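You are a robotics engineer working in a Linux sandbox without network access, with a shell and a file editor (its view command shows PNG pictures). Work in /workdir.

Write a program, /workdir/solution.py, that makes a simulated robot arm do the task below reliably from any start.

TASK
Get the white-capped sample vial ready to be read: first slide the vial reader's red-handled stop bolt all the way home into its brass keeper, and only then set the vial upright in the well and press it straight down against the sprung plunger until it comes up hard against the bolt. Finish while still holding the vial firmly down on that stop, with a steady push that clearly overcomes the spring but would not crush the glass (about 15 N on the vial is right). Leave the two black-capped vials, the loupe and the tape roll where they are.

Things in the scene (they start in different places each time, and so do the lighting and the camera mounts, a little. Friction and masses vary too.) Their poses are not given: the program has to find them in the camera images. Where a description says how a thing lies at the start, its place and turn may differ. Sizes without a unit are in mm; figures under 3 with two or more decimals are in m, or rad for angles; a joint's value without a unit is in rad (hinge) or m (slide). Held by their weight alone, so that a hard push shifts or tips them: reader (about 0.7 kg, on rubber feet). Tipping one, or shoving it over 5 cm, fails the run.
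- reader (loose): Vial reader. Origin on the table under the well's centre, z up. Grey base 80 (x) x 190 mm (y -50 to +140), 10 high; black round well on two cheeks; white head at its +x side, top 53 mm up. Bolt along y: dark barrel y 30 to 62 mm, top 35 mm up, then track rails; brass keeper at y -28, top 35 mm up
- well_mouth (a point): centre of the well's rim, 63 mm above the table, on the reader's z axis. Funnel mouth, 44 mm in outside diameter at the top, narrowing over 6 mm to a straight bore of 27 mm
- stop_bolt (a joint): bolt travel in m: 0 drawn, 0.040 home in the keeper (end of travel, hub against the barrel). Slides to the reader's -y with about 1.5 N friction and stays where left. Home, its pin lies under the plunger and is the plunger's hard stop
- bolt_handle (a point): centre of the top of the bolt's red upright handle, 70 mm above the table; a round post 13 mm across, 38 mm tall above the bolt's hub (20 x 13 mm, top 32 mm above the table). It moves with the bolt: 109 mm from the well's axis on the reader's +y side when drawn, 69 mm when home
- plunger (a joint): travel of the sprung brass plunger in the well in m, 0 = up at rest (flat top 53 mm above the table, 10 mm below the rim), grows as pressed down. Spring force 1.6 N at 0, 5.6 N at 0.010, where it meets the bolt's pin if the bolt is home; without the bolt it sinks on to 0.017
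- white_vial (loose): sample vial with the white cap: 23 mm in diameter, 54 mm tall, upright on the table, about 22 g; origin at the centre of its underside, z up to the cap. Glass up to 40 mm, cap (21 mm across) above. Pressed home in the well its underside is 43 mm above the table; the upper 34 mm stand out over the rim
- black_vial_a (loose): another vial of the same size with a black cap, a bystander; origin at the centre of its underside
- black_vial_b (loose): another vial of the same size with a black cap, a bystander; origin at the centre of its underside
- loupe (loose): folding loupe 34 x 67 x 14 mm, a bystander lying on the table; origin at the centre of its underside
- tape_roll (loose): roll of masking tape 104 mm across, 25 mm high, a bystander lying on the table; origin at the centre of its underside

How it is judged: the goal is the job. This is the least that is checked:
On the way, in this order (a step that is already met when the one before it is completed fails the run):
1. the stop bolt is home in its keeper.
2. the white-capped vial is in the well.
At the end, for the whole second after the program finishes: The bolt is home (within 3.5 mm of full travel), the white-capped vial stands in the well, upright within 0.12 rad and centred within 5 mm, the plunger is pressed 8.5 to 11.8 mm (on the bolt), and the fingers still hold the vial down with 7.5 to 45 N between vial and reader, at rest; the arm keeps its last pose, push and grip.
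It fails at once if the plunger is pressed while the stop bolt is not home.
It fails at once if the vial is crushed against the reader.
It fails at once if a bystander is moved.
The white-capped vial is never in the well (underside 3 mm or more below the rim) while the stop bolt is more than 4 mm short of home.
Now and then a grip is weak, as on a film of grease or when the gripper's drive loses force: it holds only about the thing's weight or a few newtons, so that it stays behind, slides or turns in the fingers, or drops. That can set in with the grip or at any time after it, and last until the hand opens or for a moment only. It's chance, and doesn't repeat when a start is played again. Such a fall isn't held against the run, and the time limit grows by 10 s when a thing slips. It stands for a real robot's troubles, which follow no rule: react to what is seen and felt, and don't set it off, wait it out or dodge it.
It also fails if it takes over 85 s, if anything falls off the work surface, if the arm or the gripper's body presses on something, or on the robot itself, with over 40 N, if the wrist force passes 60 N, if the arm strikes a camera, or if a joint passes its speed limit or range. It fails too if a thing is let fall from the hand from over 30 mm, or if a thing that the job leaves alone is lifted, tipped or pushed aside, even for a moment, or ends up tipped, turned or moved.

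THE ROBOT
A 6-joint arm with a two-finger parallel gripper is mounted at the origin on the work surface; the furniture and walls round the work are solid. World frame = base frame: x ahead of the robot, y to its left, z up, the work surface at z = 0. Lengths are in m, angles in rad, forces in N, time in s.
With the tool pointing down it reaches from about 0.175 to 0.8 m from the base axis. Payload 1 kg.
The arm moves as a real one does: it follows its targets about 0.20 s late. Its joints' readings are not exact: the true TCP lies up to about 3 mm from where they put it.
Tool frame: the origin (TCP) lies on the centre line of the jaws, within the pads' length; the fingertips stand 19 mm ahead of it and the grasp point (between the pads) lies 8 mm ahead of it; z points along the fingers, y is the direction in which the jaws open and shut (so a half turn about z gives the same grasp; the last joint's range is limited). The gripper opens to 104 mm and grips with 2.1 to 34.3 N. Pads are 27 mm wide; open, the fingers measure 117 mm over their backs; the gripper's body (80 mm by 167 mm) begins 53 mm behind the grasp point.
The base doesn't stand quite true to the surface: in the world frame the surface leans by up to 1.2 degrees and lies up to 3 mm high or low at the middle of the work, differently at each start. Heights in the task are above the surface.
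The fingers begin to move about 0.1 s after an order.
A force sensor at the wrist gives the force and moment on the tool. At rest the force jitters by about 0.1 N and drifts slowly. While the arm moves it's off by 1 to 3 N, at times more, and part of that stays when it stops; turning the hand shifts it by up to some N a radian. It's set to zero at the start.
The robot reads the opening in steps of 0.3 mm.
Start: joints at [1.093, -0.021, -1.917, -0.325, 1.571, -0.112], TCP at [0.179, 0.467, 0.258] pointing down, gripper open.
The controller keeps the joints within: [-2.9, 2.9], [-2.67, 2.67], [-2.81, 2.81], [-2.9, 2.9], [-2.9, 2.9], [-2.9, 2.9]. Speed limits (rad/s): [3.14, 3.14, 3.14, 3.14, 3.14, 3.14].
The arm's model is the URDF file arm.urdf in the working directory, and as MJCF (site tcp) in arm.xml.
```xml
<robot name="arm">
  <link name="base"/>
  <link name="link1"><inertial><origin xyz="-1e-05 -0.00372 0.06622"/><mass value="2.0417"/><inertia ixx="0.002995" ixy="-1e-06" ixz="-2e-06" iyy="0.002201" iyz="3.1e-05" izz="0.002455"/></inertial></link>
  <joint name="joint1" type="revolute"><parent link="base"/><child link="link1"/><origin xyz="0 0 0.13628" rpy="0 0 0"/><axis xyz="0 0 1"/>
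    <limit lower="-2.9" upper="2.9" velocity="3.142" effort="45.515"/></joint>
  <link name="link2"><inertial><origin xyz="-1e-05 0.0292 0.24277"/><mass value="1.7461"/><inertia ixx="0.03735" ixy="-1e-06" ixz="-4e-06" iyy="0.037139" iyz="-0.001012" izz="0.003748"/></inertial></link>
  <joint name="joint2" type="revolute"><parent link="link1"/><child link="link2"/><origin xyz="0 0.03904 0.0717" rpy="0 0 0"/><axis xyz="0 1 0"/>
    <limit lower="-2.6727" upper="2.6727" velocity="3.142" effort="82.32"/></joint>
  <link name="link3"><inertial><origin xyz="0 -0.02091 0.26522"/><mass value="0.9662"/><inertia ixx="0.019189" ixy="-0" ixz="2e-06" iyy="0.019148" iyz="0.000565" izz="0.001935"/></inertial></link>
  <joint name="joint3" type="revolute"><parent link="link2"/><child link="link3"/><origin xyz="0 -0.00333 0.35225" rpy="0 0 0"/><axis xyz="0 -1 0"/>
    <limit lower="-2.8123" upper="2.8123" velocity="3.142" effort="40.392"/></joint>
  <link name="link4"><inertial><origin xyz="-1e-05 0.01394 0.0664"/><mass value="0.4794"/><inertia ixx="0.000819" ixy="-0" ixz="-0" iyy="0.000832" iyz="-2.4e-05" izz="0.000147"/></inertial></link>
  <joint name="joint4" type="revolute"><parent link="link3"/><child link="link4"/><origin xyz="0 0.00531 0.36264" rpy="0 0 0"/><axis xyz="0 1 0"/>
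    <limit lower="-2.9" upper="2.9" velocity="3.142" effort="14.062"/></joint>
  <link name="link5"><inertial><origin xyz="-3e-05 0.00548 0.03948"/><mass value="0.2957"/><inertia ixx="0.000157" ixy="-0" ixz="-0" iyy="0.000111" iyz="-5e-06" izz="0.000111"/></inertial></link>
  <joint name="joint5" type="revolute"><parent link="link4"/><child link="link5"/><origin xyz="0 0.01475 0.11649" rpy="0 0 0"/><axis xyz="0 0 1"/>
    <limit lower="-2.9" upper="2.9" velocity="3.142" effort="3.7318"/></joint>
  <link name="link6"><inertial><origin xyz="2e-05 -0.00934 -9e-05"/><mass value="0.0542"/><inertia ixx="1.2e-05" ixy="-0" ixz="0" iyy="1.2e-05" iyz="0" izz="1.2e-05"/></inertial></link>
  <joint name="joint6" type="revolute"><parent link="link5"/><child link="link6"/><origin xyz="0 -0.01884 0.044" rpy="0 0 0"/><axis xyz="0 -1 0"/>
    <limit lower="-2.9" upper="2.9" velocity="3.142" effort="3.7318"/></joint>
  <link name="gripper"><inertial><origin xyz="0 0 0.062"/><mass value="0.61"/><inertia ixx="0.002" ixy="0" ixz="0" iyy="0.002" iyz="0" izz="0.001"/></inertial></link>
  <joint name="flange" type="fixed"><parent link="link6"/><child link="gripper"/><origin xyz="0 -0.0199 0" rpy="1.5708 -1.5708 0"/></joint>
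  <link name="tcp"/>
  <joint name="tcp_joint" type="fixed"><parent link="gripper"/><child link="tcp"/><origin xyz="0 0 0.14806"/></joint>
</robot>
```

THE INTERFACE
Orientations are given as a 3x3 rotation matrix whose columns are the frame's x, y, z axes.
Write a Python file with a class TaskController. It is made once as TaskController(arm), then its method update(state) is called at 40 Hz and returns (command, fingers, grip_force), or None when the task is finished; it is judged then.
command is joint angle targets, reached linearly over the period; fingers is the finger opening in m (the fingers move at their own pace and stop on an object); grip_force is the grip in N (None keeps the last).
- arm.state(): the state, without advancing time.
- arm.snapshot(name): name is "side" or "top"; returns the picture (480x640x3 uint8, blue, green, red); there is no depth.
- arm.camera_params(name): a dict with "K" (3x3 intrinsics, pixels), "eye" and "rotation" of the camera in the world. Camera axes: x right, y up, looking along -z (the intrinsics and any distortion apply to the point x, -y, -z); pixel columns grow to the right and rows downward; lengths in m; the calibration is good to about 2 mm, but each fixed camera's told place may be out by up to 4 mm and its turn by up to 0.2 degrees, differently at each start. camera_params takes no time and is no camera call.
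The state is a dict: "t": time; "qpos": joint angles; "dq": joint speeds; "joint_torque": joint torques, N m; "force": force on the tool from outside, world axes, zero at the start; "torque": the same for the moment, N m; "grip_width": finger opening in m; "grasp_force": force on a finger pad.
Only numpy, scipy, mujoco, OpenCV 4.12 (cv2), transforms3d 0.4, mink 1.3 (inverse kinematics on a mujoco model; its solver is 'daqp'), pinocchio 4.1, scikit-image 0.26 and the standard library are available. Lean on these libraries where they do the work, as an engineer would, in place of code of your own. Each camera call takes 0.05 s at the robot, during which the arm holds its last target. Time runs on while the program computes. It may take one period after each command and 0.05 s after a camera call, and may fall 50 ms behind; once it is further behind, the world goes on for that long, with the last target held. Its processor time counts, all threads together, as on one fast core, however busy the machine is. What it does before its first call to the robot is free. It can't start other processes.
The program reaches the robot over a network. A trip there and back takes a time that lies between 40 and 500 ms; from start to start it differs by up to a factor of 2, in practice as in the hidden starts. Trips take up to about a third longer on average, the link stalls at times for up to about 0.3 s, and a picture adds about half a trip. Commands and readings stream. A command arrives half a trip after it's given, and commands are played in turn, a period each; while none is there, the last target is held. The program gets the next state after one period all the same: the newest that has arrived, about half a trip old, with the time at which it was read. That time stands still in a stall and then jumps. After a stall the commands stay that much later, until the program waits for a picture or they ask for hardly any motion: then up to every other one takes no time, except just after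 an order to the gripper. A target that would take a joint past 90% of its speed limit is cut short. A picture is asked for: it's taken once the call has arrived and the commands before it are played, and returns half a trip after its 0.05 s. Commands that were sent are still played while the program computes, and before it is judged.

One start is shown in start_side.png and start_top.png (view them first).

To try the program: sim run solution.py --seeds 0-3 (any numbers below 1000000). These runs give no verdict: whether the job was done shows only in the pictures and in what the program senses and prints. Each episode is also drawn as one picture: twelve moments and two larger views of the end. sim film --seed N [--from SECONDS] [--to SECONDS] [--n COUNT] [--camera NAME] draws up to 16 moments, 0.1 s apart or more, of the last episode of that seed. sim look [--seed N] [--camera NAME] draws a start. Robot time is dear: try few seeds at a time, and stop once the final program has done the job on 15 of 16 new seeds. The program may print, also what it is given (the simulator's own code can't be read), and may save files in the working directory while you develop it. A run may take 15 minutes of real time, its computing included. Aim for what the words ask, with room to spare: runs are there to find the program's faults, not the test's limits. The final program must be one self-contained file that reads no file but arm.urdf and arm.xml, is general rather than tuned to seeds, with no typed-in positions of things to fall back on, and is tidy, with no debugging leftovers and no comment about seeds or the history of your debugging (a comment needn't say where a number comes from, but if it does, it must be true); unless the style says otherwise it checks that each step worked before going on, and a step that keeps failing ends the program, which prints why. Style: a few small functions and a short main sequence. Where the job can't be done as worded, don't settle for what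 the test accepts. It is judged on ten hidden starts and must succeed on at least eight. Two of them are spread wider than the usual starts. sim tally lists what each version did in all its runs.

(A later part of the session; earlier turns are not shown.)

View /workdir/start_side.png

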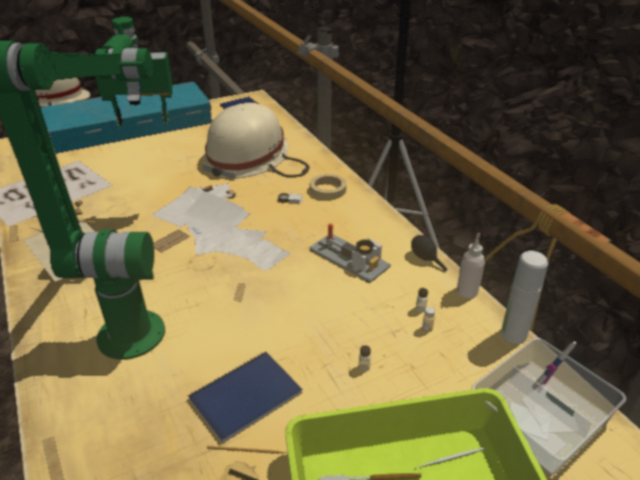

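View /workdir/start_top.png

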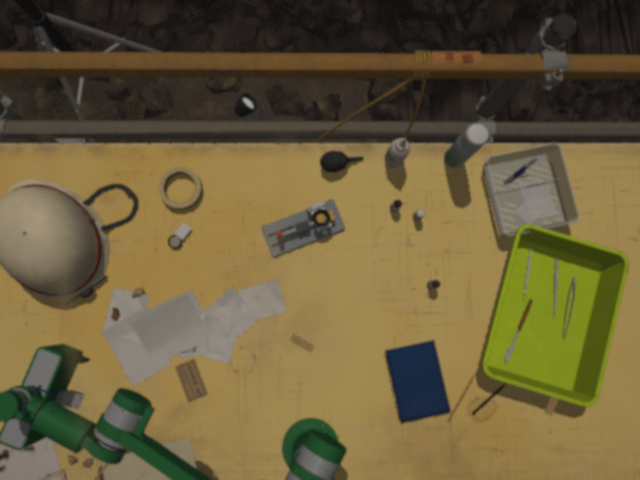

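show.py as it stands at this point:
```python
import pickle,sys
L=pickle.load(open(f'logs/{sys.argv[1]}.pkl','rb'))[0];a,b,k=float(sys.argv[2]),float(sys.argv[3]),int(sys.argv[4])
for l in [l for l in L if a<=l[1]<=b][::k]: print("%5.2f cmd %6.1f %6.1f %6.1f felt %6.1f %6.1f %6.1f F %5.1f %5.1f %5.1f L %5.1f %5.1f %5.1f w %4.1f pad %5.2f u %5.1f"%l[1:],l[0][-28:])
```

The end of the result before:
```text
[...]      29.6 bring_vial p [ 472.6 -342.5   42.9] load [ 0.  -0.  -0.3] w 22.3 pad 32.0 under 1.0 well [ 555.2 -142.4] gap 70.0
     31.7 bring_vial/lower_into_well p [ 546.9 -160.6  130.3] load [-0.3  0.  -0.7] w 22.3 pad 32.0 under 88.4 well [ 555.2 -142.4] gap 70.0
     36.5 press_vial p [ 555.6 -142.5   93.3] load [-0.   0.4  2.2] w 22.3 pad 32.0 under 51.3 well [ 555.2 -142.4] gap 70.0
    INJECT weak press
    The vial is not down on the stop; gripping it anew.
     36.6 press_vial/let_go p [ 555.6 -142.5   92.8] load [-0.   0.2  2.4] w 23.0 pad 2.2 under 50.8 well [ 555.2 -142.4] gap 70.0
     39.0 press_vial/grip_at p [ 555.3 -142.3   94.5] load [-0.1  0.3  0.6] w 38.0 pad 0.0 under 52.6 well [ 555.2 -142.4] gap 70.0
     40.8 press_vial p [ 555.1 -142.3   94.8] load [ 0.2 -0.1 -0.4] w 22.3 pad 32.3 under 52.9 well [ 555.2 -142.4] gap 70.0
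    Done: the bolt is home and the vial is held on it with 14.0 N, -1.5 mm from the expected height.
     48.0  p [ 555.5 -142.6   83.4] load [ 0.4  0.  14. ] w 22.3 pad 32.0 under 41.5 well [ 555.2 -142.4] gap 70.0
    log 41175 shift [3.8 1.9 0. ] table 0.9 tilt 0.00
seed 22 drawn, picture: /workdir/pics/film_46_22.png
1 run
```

```bash
cd /workdir; sim run solution.py --seeds 100-107
```

```text
seed 100: ran (43.68 s, 0.67 s of it while the program computed)
  peaks (forces smoothed over 0.04 s; joint_speed as a share of its limit): {'wrist_N': 14.1, 'joint_speed': 0.68}
  printed:
    Done: the bolt is home and the vial is held on it with 14.1 N, -0.7 mm from the expected height.
seed 101: ran (41.48 s, 0.64 s of it while the program computed)
  peaks (forces smoothed over 0.04 s; joint_speed as a share of its limit): {'wrist_N': 14.73, 'joint_speed': 0.67}
  printed:
    Done: the bolt is home and the vial is held on it with 14.0 N, +0.3 mm from the expected height.
seed 102: ran (46.27 s, 0.68 s of it while the program computed)
  peaks (forces smoothed over 0.04 s; joint_speed as a share of its limit): {'wrist_N': 13.9, 'joint_speed': 0.68}
  printed:
    Done: the bolt is home and the vial is held on it with 14.1 N, -2.3 mm from the expected height.
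seed 103: ran (45.87 s, 0.68 s of it while the program computed)
  peaks (forces smoothed over 0.04 s; joint_speed as a share of its limit): {'wrist_N': 15.85, 'joint_speed': 0.67}
  printed:
    Done: the bolt is home and the vial is held on it with 14.3 N, -0.8 mm from the expected height.
seed 104: ran (51.46 s, 0.63 s of it while the program computed)
  peaks (forces smoothed over 0.04 s; joint_speed as a share of its limit): {'wrist_N': 14.68, 'joint_speed': 0.68}
  printed:
    The vial is not down on the stop; gripping it anew.
    Done: the bolt is home and the vial is held on it with 14.0 N, -0.9 mm from the expected height.
seed 105: ran (42.27 s, 0.65 s of it while the program computed)
  peaks (forces smoothed over 0.04 s; joint_speed as a share of its limit): {'wrist_N': 14.79, 'joint_speed': 0.63}
  printed:
    Done: the bolt is home and the vial is held on it with 14.1 N, -1.9 mm from the expected height.
seed 106: ran (60.93 s, 0.65 s of it while the program computed)
  peaks (forces smoothed over 0.04 s; joint_speed as a share of its limit): {'wrist_N': 16.8, 'joint_speed': 0.67}
  printed:
    The vial is not down on the stop; gripping it anew.
    The vial is not down on the stop; gripping it anew.
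    The grip is weak; gripping again.
    The vial is not down on the stop; gripping it anew.
    Done: the bolt is home and the vial is held on it with 14.3 N, -1.6 mm from the expected height.
seed 107: ran (49.88 s, 0.66 s of it while the program computed)
  peaks (forces smoothed over 0.04 s; joint_speed as a share of its limit): {'wrist_N': 14.06, 'joint_speed': 0.67}
  printed:
    The vial is not down on the stop; gripping it anew.
    Done: the bolt is home and the vial is held on it with 14.2 N, -0.9 mm from the expected height.
seed 100 drawn, picture: /workdir/pics/film_54_100.png
seed 101 drawn, picture: /workdir/pics/film_54_101.png
seed 102 drawn, picture: /workdir/pics/film_54_102.png
seed 103 drawn, picture: /workdir/pics/film_54_103.png
seed 104 drawn, picture: /workdir/pics/film_54_104.png
seed 105 drawn, picture: /workdir/pics/film_54_105.png
seed 106 drawn, picture: /workdir/pics/film_54_106.png
seed 107 drawn, picture: /workdir/pics/film_54_107.png
8 run
```

```bash
cd /workdir; sim run solution.py --seeds 108-115; python -c "
import cv2,numpy as np,glob
for name,R in (('za',range(100,108)),('zb',range(108,116))):
  o=[]
  for s in R:
    im=cv2.imread(sorted(glob.glob(f'pics/film_*_{s}.png'))[-1])
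    a=cv2.resize(im[60:200,110:270],None,fx=2,fy=2,interpolation=cv2.INTER_CUBIC);b=im[675+120:675+400,820:1140]
    x=np.hstack([a,b]);cv2.putText(x,str(s),(5,20),0,.7,(0,0,255),2);o.append(x)
  cv2.imwrite(name+'.png',np.vstack([np.hstack(o[i:i+2]) for i in range(0,8,2)]))"
```

View /workdir/za.png

View /workdir/zb.png

```text
seed 108: ran (43.08 s, 0.67 s of it while the program computed)
  peaks (forces smoothed over 0.04 s; joint_speed as a share of its limit): {'wrist_N': 14.02, 'joint_speed': 0.67}
  printed:
    Done: the bolt is home and the vial is held on it with 14.0 N, -1.0 mm from the expected height.
seed 109: ran (42.37 s, 0.68 s of it while the program computed)
  peaks (forces smoothed over 0.04 s; joint_speed as a share of its limit): {'wrist_N': 14.57, 'joint_speed': 0.67}
  printed:
    Done: the bolt is home and the vial is held on it with 13.9 N, -1.3 mm from the expected height.
seed 110: ran (48.5 s, 0.67 s of it while the program computed)
  peaks (forces smoothed over 0.04 s; joint_speed as a share of its limit): {'wrist_N': 14.09, 'joint_speed': 0.67}
  printed:
    Done: the bolt is home and the vial is held on it with 14.2 N, -1.6 mm from the expected height.
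seed 111: ran (46.79 s, 0.62 s of it while the program computed)
  peaks (forces smoothed over 0.04 s; joint_speed as a share of its limit): {'wrist_N': 14.08, 'joint_speed': 0.67}
  printed:
    Done: the bolt is home and the vial is held on it with 14.2 N, -0.9 mm from the expected height.
seed 112: ran (47.48 s, 0.69 s of it while the program computed)
  peaks (forces smoothed over 0.04 s; joint_speed as a share of its limit): {'wrist_N': 14.48, 'joint_speed': 0.67}
  printed:
    Done: the bolt is home and the vial is held on it with 14.3 N, -2.7 mm from the expected height.
seed 113: ran (47.82 s, 0.68 s of it while the program computed)
  peaks (forces smoothed over 0.04 s; joint_speed as a share of its limit): {'wrist_N': 14.28, 'joint_speed': 0.68}
  printed:
    The vial is not down on the stop; gripping it anew.
    Done: the bolt is home and the vial is held on it with 14.0 N, -1.0 mm from the expected height.
seed 114: ran (44.54 s, 0.68 s of it while the program computed)
  peaks (forces smoothed over 0.04 s; joint_speed as a share of its limit): {'wrist_N': 13.63, 'joint_speed': 0.67}
  printed:
    Done: the bolt is home and the vial is held on it with 14.2 N, +3.9 mm from the expected height.
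seed 115: ran (44.94 s, 0.68 s of it while the program computed)
  peaks (forces smoothed over 0.04 s; joint_speed as a share of its limit): {'wrist_N': 13.68, 'joint_speed': 0.67}
  printed:
    Done: the bolt is home and the vial is held on it with 14.2 N, -1.0 mm from the expected height.
seed 108 drawn, picture: /workdir/pics/film_62_108.png
seed 109 drawn, picture: /workdir/pics/film_62_109.png
seed 110 drawn, picture: /workdir/pics/film_62_110.png
seed 111 drawn, picture: /workdir/pics/film_62_111.png
seed 112 drawn, picture: /workdir/pics/film_62_112.png
seed 113 drawn, picture: /workdir/pics/film_62_113.png
seed 114 drawn, picture: /workdir/pics/film_62_114.png
seed 115 drawn, picture: /workdir/pics/film_62_115.png
8 run
```

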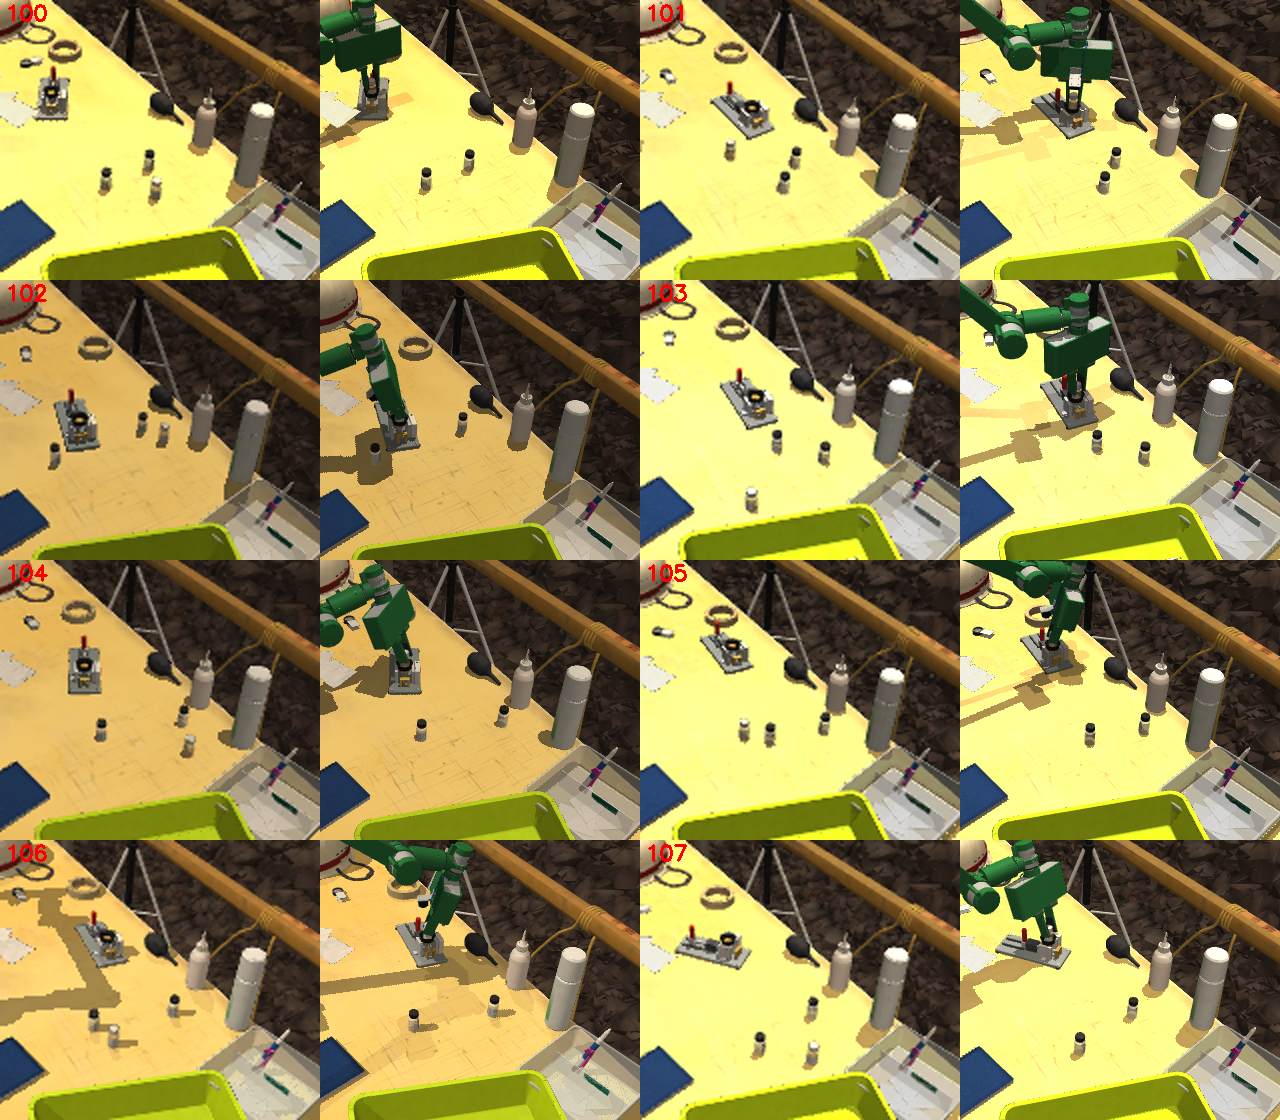

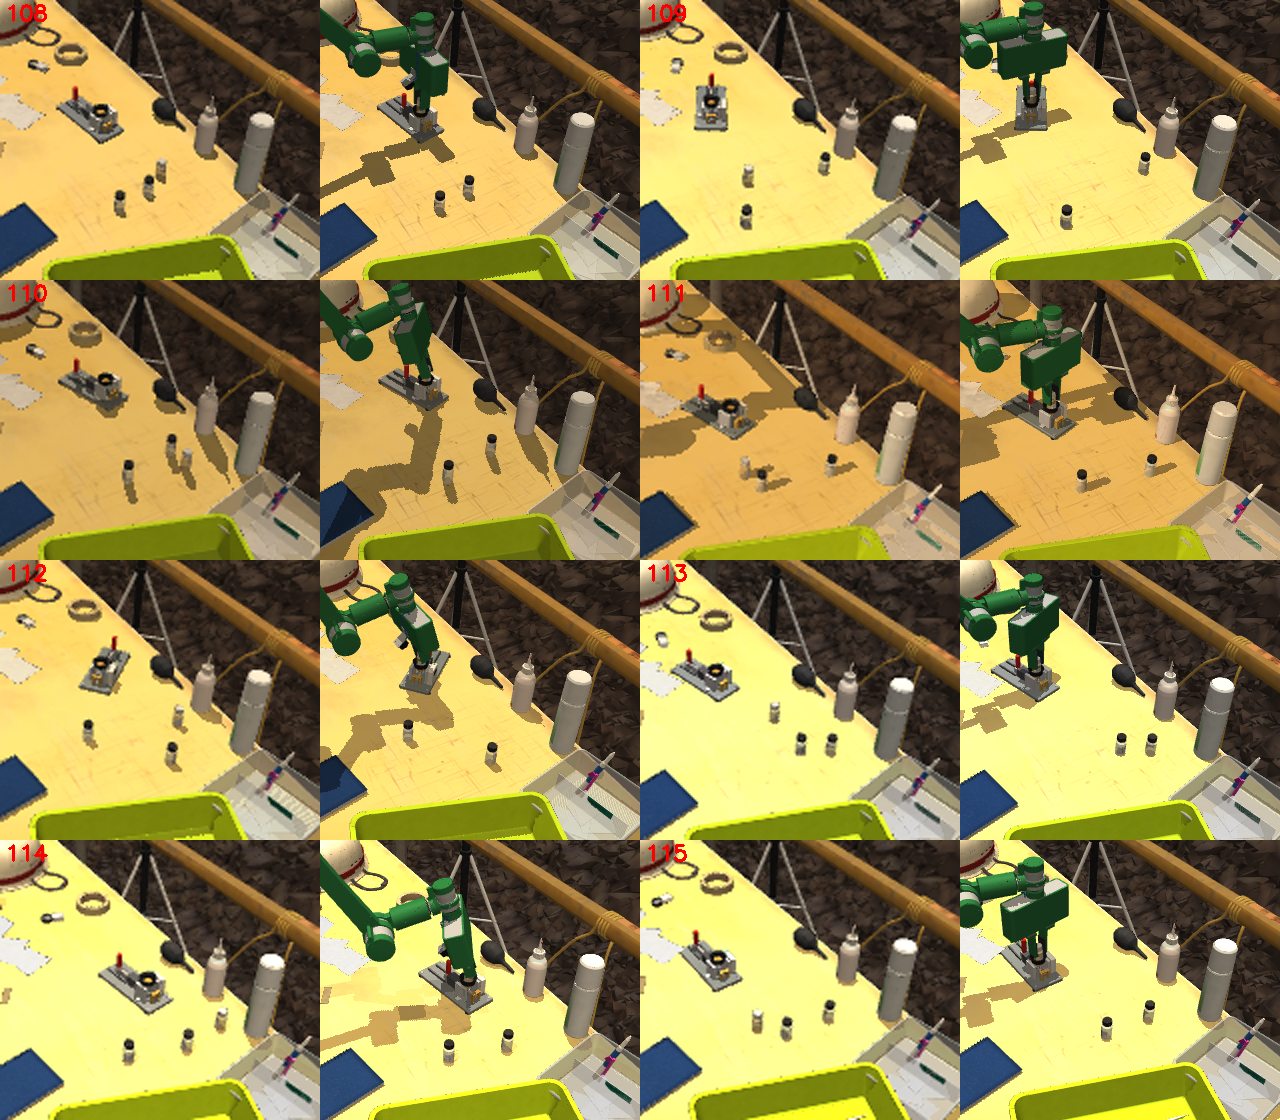

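```bash
cd /workdir; python -c "
import cv2
im=cv2.imread('pics/film_62_114.png');cv2.imwrite('z.png',cv2.resize(im[675+170:675+310,900:1040],None,fx=6,fy=6,interpolation=cv2.INTER_CUBIC))"; cat solution.py logtail.py > dev.py; sim run dev.py --seeds 114,104,107
```

View /workdir/z.png

```text
seed 114: ran (44.3 s, 0.68 s of it while the program computed)
  peaks (forces smoothed over 0.04 s; joint_speed as a share of its limit): {'wrist_N': 13.86, 'joint_speed': 0.67}
  printed:
      0.0 close_bolt p [179.7 465.5 248. ] load [0. 0. 0.] w 103.9 pad 0.0 under 0.0 well [ 532.  -152.5] gap 104.1
     18.5 close_bolt/stand_back_and_look p [529.3 -90.5  61.2] load [-2.3 -2.3 -0.3] w 38.0 pad 0.0 under 18.4 well [ 532.  -152.5] gap 104.1
     20.8 bring_vial p [180.4 465.5 248.1] load [-0.2  0.1 -0.4] w 38.0 pad 0.0 under 205.3 well [ 541.8 -149.3] gap 70.3
     26.8 bring_vial/grip_at p [ 630.  -314.5   82.2] load [-4.4 -2.4 -0.1] w 35.3 pad 0.0 under 38.3 well [ 541.8 -149.3] gap 70.3
     29.2 bring_vial p [ 629.5 -313.9   45.8] load [-0.1  0.   0.1] w 22.3 pad 32.0 under 2.0 well [ 541.8 -149.3] gap 70.3
     31.1 bring_vial/lower_into_well p [ 553.5 -165.7  131.8] load [-0.1  0.3 -0.3] w 22.3 pad 32.0 under 87.9 well [ 541.8 -149.3] gap 70.3
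     36.2 press_vial p [ 542.1 -149.4   95.3] load [-0.5  0.   1.5] w 22.3 pad 32.0 under 51.4 well [ 541.8 -149.3] gap 70.3
    Done: the bolt is home and the vial is held on it with 14.1 N, -1.7 mm from the expected height.
     42.9  p [ 541.9 -149.5   85.1] load [-1.   0.3 14.1] w 22.3 pad 32.0 under 41.3 well [ 541.8 -149.3] gap 70.3
    log 60550 shift [9.8 3.2 0. ] table 2.9 tilt 0.30
seed 104: ran (55.04 s, 0.61 s of it while the program computed)
  peaks (forces smoothed over 0.04 s; joint_speed as a share of its limit): {'wrist_N': 14.22, 'joint_speed': 0.68}
  printed:
      0.0 close_bolt p [176.6 465.6 246.1] load [0. 0. 0.] w 103.9 pad 0.0 under 0.0 well [481.7  -2.6] gap 103.7
     18.3 close_bolt/stand_back_and_look p [517.7  51.6  62.1] load [-2.3 -1.2  0.2] w 38.0 pad 0.0 under 19.4 well [481.7  -2.6] gap 103.7
     20.5 bring_vial p [177.3 465.3 245.8] load [0.2 0.  0.4] w 38.0 pad 0.0 under 203.1 well [4.899e+02 4.000e-01] gap 67.7
     28.1 bring_vial/grip_at p [ 563.3 -328.1   72.9] load [-2.7 -1.3  0.1] w 38.0 pad 0.0 under 31.5 well [4.899e+02 4.000e-01] gap 67.7
     30.4 bring_vial p [ 564.7 -329.6   36.4] load [0.  0.1 0.1] w 22.3 pad 32.0 under -5.0 well [4.899e+02 4.000e-01] gap 67.7
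     33.3 bring_vial/lower_into_well p [493.9 -14.4 129.7] load [-0.4 -0.7 -0.2] w 22.3 pad 32.0 under 88.3 well [4.899e+02 4.000e-01] gap 67.7
     38.2 press_vial p [488.5   0.9  93.5] load [-0.1 -0.1 -0.1] w 22.3 pad 32.0 under 52.1 well [4.899e+02 4.000e-01] gap 67.7
    The vial is not down on the stop; gripping it anew.
     41.5 press_vial/let_go p [489.5   0.7  79.4] load [-1.7 -0.6  4.4] w 22.3 pad 32.0 under 37.9 well [4.899e+02 4.000e-01] gap 67.7
     44.5 press_vial/grip_at p [490.2   1.9  85.1] load [-0.1  0.4 -0. ] w 38.0 pad 0.0 under 43.6 well [4.899e+02 4.000e-01] gap 67.7
     46.6 press_vial p [4.899e+02 3.000e-01 9.440e+01] load [-0.2 -0.1  0.2] w 22.3 pad 32.0 under 53.0 well [4.899e+02 4.000e-01] gap 67.7
    Done: the bolt is home and the vial is held on it with 14.2 N, -1.0 mm from the expected height.
     53.7  p [4.897e+02 3.000e-01 8.350e+01] load [-2.6 -0.9 14.2] w 22.3 pad 32.0 under 42.0 well [4.899e+02 4.000e-01] gap 67.7
    log 48992 shift [8.3 3.2 0. ] table 0.4 tilt 0.30
seed 107: ran (45.6 s, 0.62 s of it while the program computed)
  peaks (forces smoothed over 0.04 s; joint_speed as a share of its limit): {'wrist_N': 14.25, 'joint_speed': 0.67}
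  printed:
      0.0 close_bolt p [177.2 466.6 248. ] load [0. 0. 0.] w 103.9 pad 0.0 under 0.0 well [516.4  26.1] gap 104.3
     18.2 close_bolt/stand_back_and_look p [482.   76.9  61.4] load [-1.  -0.5 -0.5] w 38.0 pad 0.0 under 19.3 well [516.4  26.1] gap 104.3
     20.3 bring_vial p [177.6 466.1 247.6] load [0.8 0.2 0.1] w 38.0 pad 0.0 under 205.5 well [518.8  30.4] gap 69.0
     27.3 bring_vial/grip_at p [ 487.9 -370.6   79.7] load [-4.4  3.  -0.4] w 38.0 pad 0.0 under 37.5 well [518.8  30.4] gap 69.0
     29.7 bring_vial p [ 488.  -370.5   43.5] load [-0.3 -0.1  0.3] w 22.3 pad 32.3 under 1.2 well [518.8  30.4] gap 69.0
     33.0 bring_vial/lower_into_well p [517.   13.  130.7] load [-0.2  0.4 -0.7] w 22.3 pad 32.0 under 88.4 well [518.8  30.4] gap 69.0
     37.8 press_vial p [519.   30.7  93.8] load [-0.4  0.3  1.2] w 22.3 pad 32.0 under 51.5 well [518.8  30.4] gap 69.0
    Done: the bolt is home and the vial is held on it with 14.2 N, -2.3 mm from the expected height.
     44.2  p [518.6  30.2  83. ] load [-2.8  0.4 14.2] w 22.3 pad 32.1 under 40.7 well [518.8  30.4] gap 69.0
    log 18564 shift [1.8 4.2 0. ] table 1.3 tilt 0.30
seed 104 drawn, picture: /workdir/pics/film_65_104.png
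seed 107 drawn, picture: /workdir/pics/film_65_107.png
seed 114 drawn, picture: /workdir/pics/film_65_114.png
3 run
```

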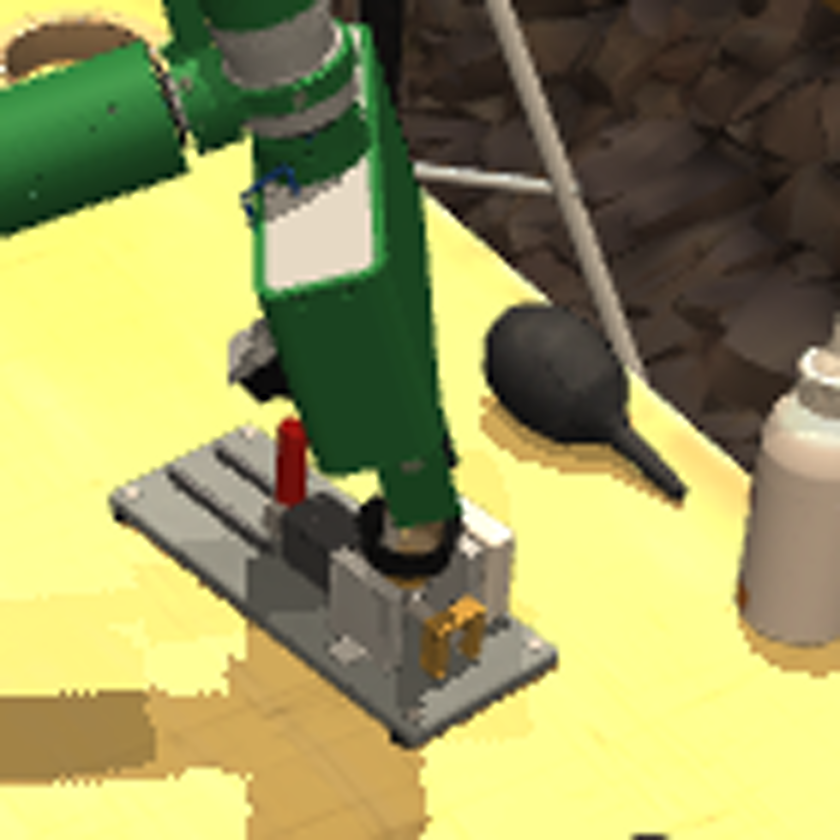

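```bash
cd /workdir; python show.py 48992 36.6 42 8; python show.py 48992 46.5 54 20
```

```text
36.61 cmd  489.9    0.4  100.4 felt  489.9    0.5  102.5 F  -2.5  -1.1   0.4 L   0.1  -0.1   0.3 w 22.3 pad 32.00 u  61.1 anding/lower_into_well/creep
36.81 cmd  489.9    0.4   99.0 felt  489.9    0.5  101.1 F  -2.6  -1.1   0.2 L   0.0  -0.0   0.1 w 22.3 pad 32.00 u  59.6 anding/lower_into_well/creep
37.01 cmd  489.9    0.4   97.6 felt  489.9    0.5   99.7 F  -2.5  -0.9   0.4 L   0.1   0.2   0.3 w 22.3 pad 32.00 u  58.2 anding/lower_into_well/creep
37.21 cmd  489.9    0.4   96.2 felt  489.9    0.5   98.3 F  -2.4  -1.2   0.1 L   0.2  -0.1   0.0 w 22.3 pad 32.00 u  56.8 anding/lower_into_well/creep
37.41 cmd  489.9    0.4   94.8 felt  490.1    0.4   97.2 F  -2.8  -1.1   1.0 L  -0.1  -0.0   0.9 w 22.3 pad 32.00 u  55.7 anding/lower_into_well/creep
37.61 cmd  489.9    0.4   95.7 felt  490.6    0.1   96.7 F  -3.5  -0.6   3.7 L  -0.8   0.4   3.6 w 22.3 pad 32.00 u  55.3 g/lower_into_well/creep/wait
37.81 cmd  489.9    0.4   95.7 felt  490.7   -0.1   95.8 F  -3.0  -1.0   3.9 L  -0.4   0.1   3.8 w 22.3 pad 32.00 u  54.4 tanding/lower_into_well/wait
38.01 cmd  489.9    0.4   95.7 felt  489.9    0.8   94.7 F  -2.0  -0.8   2.9 L   0.6   0.2   2.8 w 22.3 pad 32.00 u  53.2 g/lower_into_well/rest_force
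38.21 cmd  489.9    0.4   95.5 felt  488.5    0.9   93.5 F  -2.7  -1.2   0.0 L  -0.1  -0.1  -0.1 w 22.3 pad 32.00 u  52.1 press_vial
38.41 cmd  490.2    0.3   94.3 felt  488.7    0.7   94.0 F  -2.6  -1.0   0.3 L   0.0   0.1   0.2 w 22.3 pad 32.00 u  52.6 press_vial
38.61 cmd  490.5    0.3   93.0 felt  489.2    0.6   94.7 F  -2.9  -0.8   0.4 L  -0.3   0.2   0.3 w 22.3 pad 32.00 u  53.2 press_vial
38.81 cmd  490.5    0.3   91.8 felt  489.6    0.4   93.5 F  -3.8  -0.6   0.8 L  -1.2   0.4   0.7 w 22.3 pad 32.00 u  52.0 press_vial
39.01 cmd  490.5    0.3   90.6 felt  490.1    0.3   92.3 F  -4.1  -0.9   0.7 L  -1.4   0.1   0.6 w 22.3 pad 32.00 u  50.8 press_vial
39.21 cmd  490.4    0.4   89.4 felt  490.4   -0.2   91.2 F  -4.1  -0.9   0.5 L  -1.4   0.2   0.4 w 22.3 pad 32.00 u  49.8 press_vial
39.41 cmd  490.1    0.7   88.3 felt  490.9   -0.7   90.7 F  -4.4  -1.1   2.2 L  -1.8  -0.1   2.1 w 22.3 pad 32.00 u  49.3 press_vial
39.61 cmd  489.8    1.0   87.2 felt  491.1   -1.2   89.8 F  -4.0  -0.8   2.4 L  -1.4   0.3   2.3 w 22.3 pad 32.00 u  48.4 press_vial
39.81 cmd  489.4    1.4   86.1 felt  490.9   -0.8   88.8 F  -4.2  -1.8   2.6 L  -1.6  -0.7   2.5 w 22.3 pad 32.00 u  47.4 press_vial
40.01 cmd  489.3    1.5   85.1 felt  490.1    0.3   87.3 F  -4.1  -2.4   2.9 L  -1.5  -1.4   2.8 w 22.3 pad 32.00 u  45.8 press_vial
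40.21 cmd  489.2    1.3   84.1 felt  489.7    0.8   86.1 F  -4.2  -3.1   3.4 L  -1.6  -2.1   3.3 w 22.3 pad 32.00 u  44.7 press_vial
40.41 cmd  489.2    1.1   83.1 felt  489.5    1.0   84.9 F  -4.3  -3.3   3.7 L  -1.7  -2.2   3.6 w 22.3 pad 32.00 u  43.5 press_vial
40.61 cmd  489.2    0.9   82.2 felt  489.4    1.1   83.9 F  -4.6  -3.5   4.3 L  -2.0  -2.5   4.2 w 22.3 pad 32.01 u  42.5 press_vial
40.81 cmd  489.3    0.6   81.3 felt  489.3    1.2   82.8 F  -4.6  -3.1   4.6 L  -2.0  -2.1   4.5 w 22.3 pad 32.01 u  41.4 press_vial
41.01 cmd  489.4    0.3   80.4 felt  489.1    1.4   81.6 F  -5.0  -3.0   4.7 L  -2.4  -2.0   4.6 w 22.3 pad 32.00 u  40.2 press_vial
41.21 cmd  489.4    0.0   79.5 felt  489.2    1.2   80.7 F  -4.5  -2.3   4.0 L  -1.9  -1.2   3.9 w 22.3 pad 32.00 u  39.2 press_vial
41.41 cmd  489.5   -0.1   78.6 felt  489.4    0.8   79.9 F  -4.6  -2.0   4.3 L  -1.9  -0.9   4.2 w 22.3 pad 32.00 u  38.5 press_vial
41.61 cmd  489.6   -0.1   78.4 felt  489.5    0.6   79.0 F  -4.4  -1.3   4.4 L  -1.8  -0.2   4.3 w 22.3 pad 32.00 u  37.6 press_vial/let_go/move
41.81 cmd  489.8    0.3   79.2 felt  489.6    0.5   78.5 F  -4.0  -1.4   4.3 L  -1.4  -0.3   4.2 w 22.3 pad 32.00 u  37.1 press_vial/let_go/move
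46.51 cmd  489.9    0.4   94.4 felt  489.9    0.4   94.4 F  -2.8  -1.0   0.3 L  -0.2  -0.1   0.2 w 23.0 pad  4.00 u  53.0 press_vial/grip_at/grip
47.01 cmd  489.9    0.5   91.8 felt  490.1    0.2   94.4 F  -3.9  -0.9   0.3 L  -1.2  -0.0   0.3 w 22.3 pad 32.00 u  53.0 press_vial
47.51 cmd  489.3    0.9   89.1 felt  490.3   -0.3   91.5 F  -5.5  -1.3   3.2 L  -2.8  -0.4   3.1 w 22.3 pad 32.01 u  50.0 press_vial
48.01 cmd  489.1    1.2   86.7 felt  489.9   -0.1   88.9 F  -3.1  -1.2   3.7 L  -0.5  -0.3   3.6 w 22.3 pad 32.00 u  47.5 press_vial
48.51 cmd  489.2    1.1   84.4 felt  489.4    0.9   86.2 F  -3.0  -1.9   4.9 L  -0.3  -1.0   4.9 w 22.3 pad 32.00 u  44.7 press_vial
49.01 cmd  489.5    0.8   82.4 felt  489.6    0.8   84.1 F  -4.6  -2.4   7.0 L  -2.0  -1.4   6.9 w 22.3 pad 32.01 u  42.7 press_vial
49.51 cmd  489.0    0.6   81.4 felt  490.1    0.3   83.7 F  -7.9  -2.3  11.9 L  -5.2  -1.3  11.9 w 22.3 pad 32.03 u  42.3 press_vial
50.01 cmd  488.2    0.5   80.8 felt  490.0    0.3   83.7 F  -7.2  -2.3  12.2 L  -4.5  -1.3  12.1 w 22.3 pad 32.03 u  42.3 press_vial
50.51 cmd  487.7    0.4   80.2 felt  489.9    0.3   83.6 F  -6.4  -2.1  12.7 L  -3.8  -1.2  12.6 w 22.3 pad 32.03 u  42.2 press_vial
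51.01 cmd  487.3    0.4   79.7 felt  489.8    0.3   83.6 F  -6.1  -2.1  13.1 L  -3.4  -1.2  13.0 w 22.3 pad 32.03 u  42.2 press_vial
51.51 cmd  487.0    0.3   79.3 felt  489.8    0.3   83.6 F  -5.9  -2.3  13.0 L  -3.3  -1.4  13.0 w 22.3 pad 32.03 u  42.2 press_vial
52.01 cmd  486.6    0.2   78.9 felt  489.8    0.3   83.6 F  -6.1  -2.1  13.4 L  -3.4  -1.2  13.3 w 22.3 pad 32.03 u  42.1 press_vial
52.49 cmd  486.3    0.2   78.6 felt  489.7    0.3   83.5 F  -5.7  -1.8  13.8 L  -3.1  -0.9  13.8 w 22.3 pad 32.04 u  42.1 press_vial
53.01 cmd  486.1    0.2   78.3 felt  489.7    0.3   83.5 F  -5.4  -1.9  14.0 L  -2.7  -1.0  13.9 w 22.3 pad 32.04 u  42.1 press_vial
53.51 cmd  485.9    0.2   78.1 felt  489.7    0.3   83.5 F  -5.3  -1.7  14.2 L  -2.7  -0.8  14.1 w 22.3 pad 32.04 u  42.0 press_vial
```

```bash
cd /workdir; cat solution.py logtail.py drop.py > dev.py; sim run dev.py --seeds 116 | cut -c1-130; mkdir -p dev_files; mv data logs dev*.py f[abc].py drop.py logtail.py show.py t[12].py v*.py exp1.* grab.py z*.png m_*.png dev_files/; rm -rf __pycache__; ls; sim tally solution.py; grep -n "print\|seed" solution.py
```

```text
seed 116: ran (69.34 s, 1.54 s of it while the program computed)
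  peaks (forces smoothed over 0.04 s; joint_speed as a share of its limit): {'wrist_N': 14.86, 'joint_speed': 0.67}
  printed:
      0.0 close_bolt p [179.1 465.9 248. ] load [0. 0. 0.] w 103.9 pad 0.0 under 0.0 well [523.9  28.1] gap 103.2
     18.6 close_bolt/stand_back_and_look p [518.1  86.5  65.8] load [-2.3 -3.3  0.3] w 38.0 pad 0.0 under 19.4 well [523.9  28.1] 
     20.7 bring_vial p [179.9 465.5 247.8] load [ 0.1 -0.2  0.1] w 38.0 pad 0.0 under 201.4 well [527.4  29. ] gap 68.0
     27.8 bring_vial/grip_at p [ 405.  -176.8   76.6] load [-7.6 -1.2  0.1] w 38.0 pad 0.0 under 31.0 well [527.4  29. ] gap 68.0
     30.1 bring_vial p [ 405.2 -177.2   43.7] load [0.1 0.  0.1] w 22.3 pad 32.0 under -1.9 well [527.4  29. ] gap 68.0
    INJECT drop 31.325
    The vial is not in the hand; looking for it again.
     32.0 bring_vial/stand_back_and_look p [488.9 -36.5 134.7] load [-0.4 -1.1  0.5] w 3.7 pad 0.0 under 89.1 well [527.4  29. ] g
     34.3 bring_vial/fetch_lying p [179.5 465.7 247.7] load [ 7.2  0.7 -0.2] w 38.0 pad 0.0 under 202.1 well [527.4  29. ] gap 68.
     42.4 bring_vial/fetch_lying/grip_at p [413.9 -60.1  18.4] load [-2.8  1.6  4.5] w 38.0 pad 2.4 under -27.3 well [527.4  29. ]
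     44.2 bring_vial/fetch_lying p [413.6 -60.   20.8] load [-0.1 -0.   0.2] w 22.3 pad 32.0 under -21.9 well [527.4  29. ] gap 68
     47.3 bring_vial/fetch_lying/lower_into_well p [526.7  23.1 191.9] load [-1.8  3.2 -0.6] w 22.3 pad 32.0 under 149.3 well [527
     52.5 bring_vial/fetch_lying/let_go p [526.8  22.3  94. ] load [0.2 0.1 3. ] w 22.3 pad 32.0 under 51.4 well [527.4  29. ] gap
     55.4 bring_vial/fetch_lying/take_in_well p [526.3  23.1  98.9] load [-0.1  0.3  0.4] w 38.0 pad 0.0 under 53.2 well [527.4  2
     58.8 bring_vial/fetch_lying/take_in_well/grip_at p [528.9  29.4 179.9] load [5.8 1.1 1. ] w 38.0 pad 0.0 under 134.3 well [52
     61.1 press_vial p [527.4  29.   98.6] load [ 0.2 -0.2  0. ] w 22.3 pad 32.0 under 53.0 well [527.4  29. ] gap 68.0
    Done: the bolt is home and the vial is held on it with 14.2 N, -1.0 mm from the expected height.
     68.0  p [527.6  28.7  87.6] load [-1.1 -0.5 14.2] w 22.3 pad 32.0 under 42.0 well [527.4  29. ] gap 68.0
    log 55421 shift [3.5 0.8 0. ] table 4.6 tilt 0.00
seed 116 drawn, picture: /workdir/pics/film_66_116.png
1 run
arm.urdf
arm.xml
dev_files
pics
solution.py
start_side.png
start_top.png
versions 1-6: 33 runs
version 7, dev.py: 3 runs, on seeds 6-7,9; peak wrist force 8 N, highest fall 0 mm, largest shift of a thing to be left alone 0 mm
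version 8, dev.py: 3 runs, on seeds 6-7,9; peak wrist force 16 N, highest fall 67 mm, largest shift of a thing to be left alone 0 mm
version 9, deva.py: 1 runs, on seeds 10; peak wrist force 15 N, highest fall 7 mm, largest shift of a thing to be left alone 0 mm
version 10, devb.py: 1 runs, on seeds 11; peak wrist force 14 N, highest fall 1 mm, largest shift of a thing to be left alone 0 mm
version 11, devc.py: 1 runs, on seeds 12; peak wrist force 14 N, highest fall 0 mm, largest shift of a thing to be left alone 0 mm
version 12, deva.py: 1 runs, on seeds 13; peak wrist force 15 N, highest fall 11 mm, largest shift of a thing to be left alone 0 mm
version 13, devc.py: 1 runs, on seeds 20; peak wrist force 6 N, highest fall 10 mm, largest shift of a thing to be left alone 0 mm
version 14, devc.py: 1 runs, on seeds 21; peak wrist force 15 N, highest fall 0 mm, largest shift of a thing to be left alone 0 mm
version 15, devb.py: 1 runs, on seeds 22; peak wrist force 15 N, highest fall 0 mm, largest shift of a thing to be left alone 0 mm
version 16, solution.py as it stands: 16 runs, on seeds 100-115; peak wrist force 17 N, highest fall 1 mm, largest shift of a thing to be left alone 0 mm
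version 17, dev.py: 3 runs, on seeds 104,107,114; peak wrist force 14 N, highest fall 0 mm, largest shift of a thing to be left alone 0 mm
version 18, dev.py: 1 runs, on seeds 116; peak wrist force 15 N, highest fall 55 mm, largest shift of a thing to be left alone 0 mm
320:        seed = np.r_[np.arctan2(point[1], point[0]), self.home[1:]]
322:            natural = self.pose(seed)[1].inv()
324:        return self.joints(point, turn, seed, 14)
410:            print("The grip is weak; gripping again.")
450:            print("Stopped:", reason)
461:        print(f"Done: the bolt is home and the vial is held on it with {self.load()[2]:.1f} N, "
565:        print("The vial is not in the hand; looking for it again.")
707:        print("The vial is not down on the stop; gripping it anew.")
```

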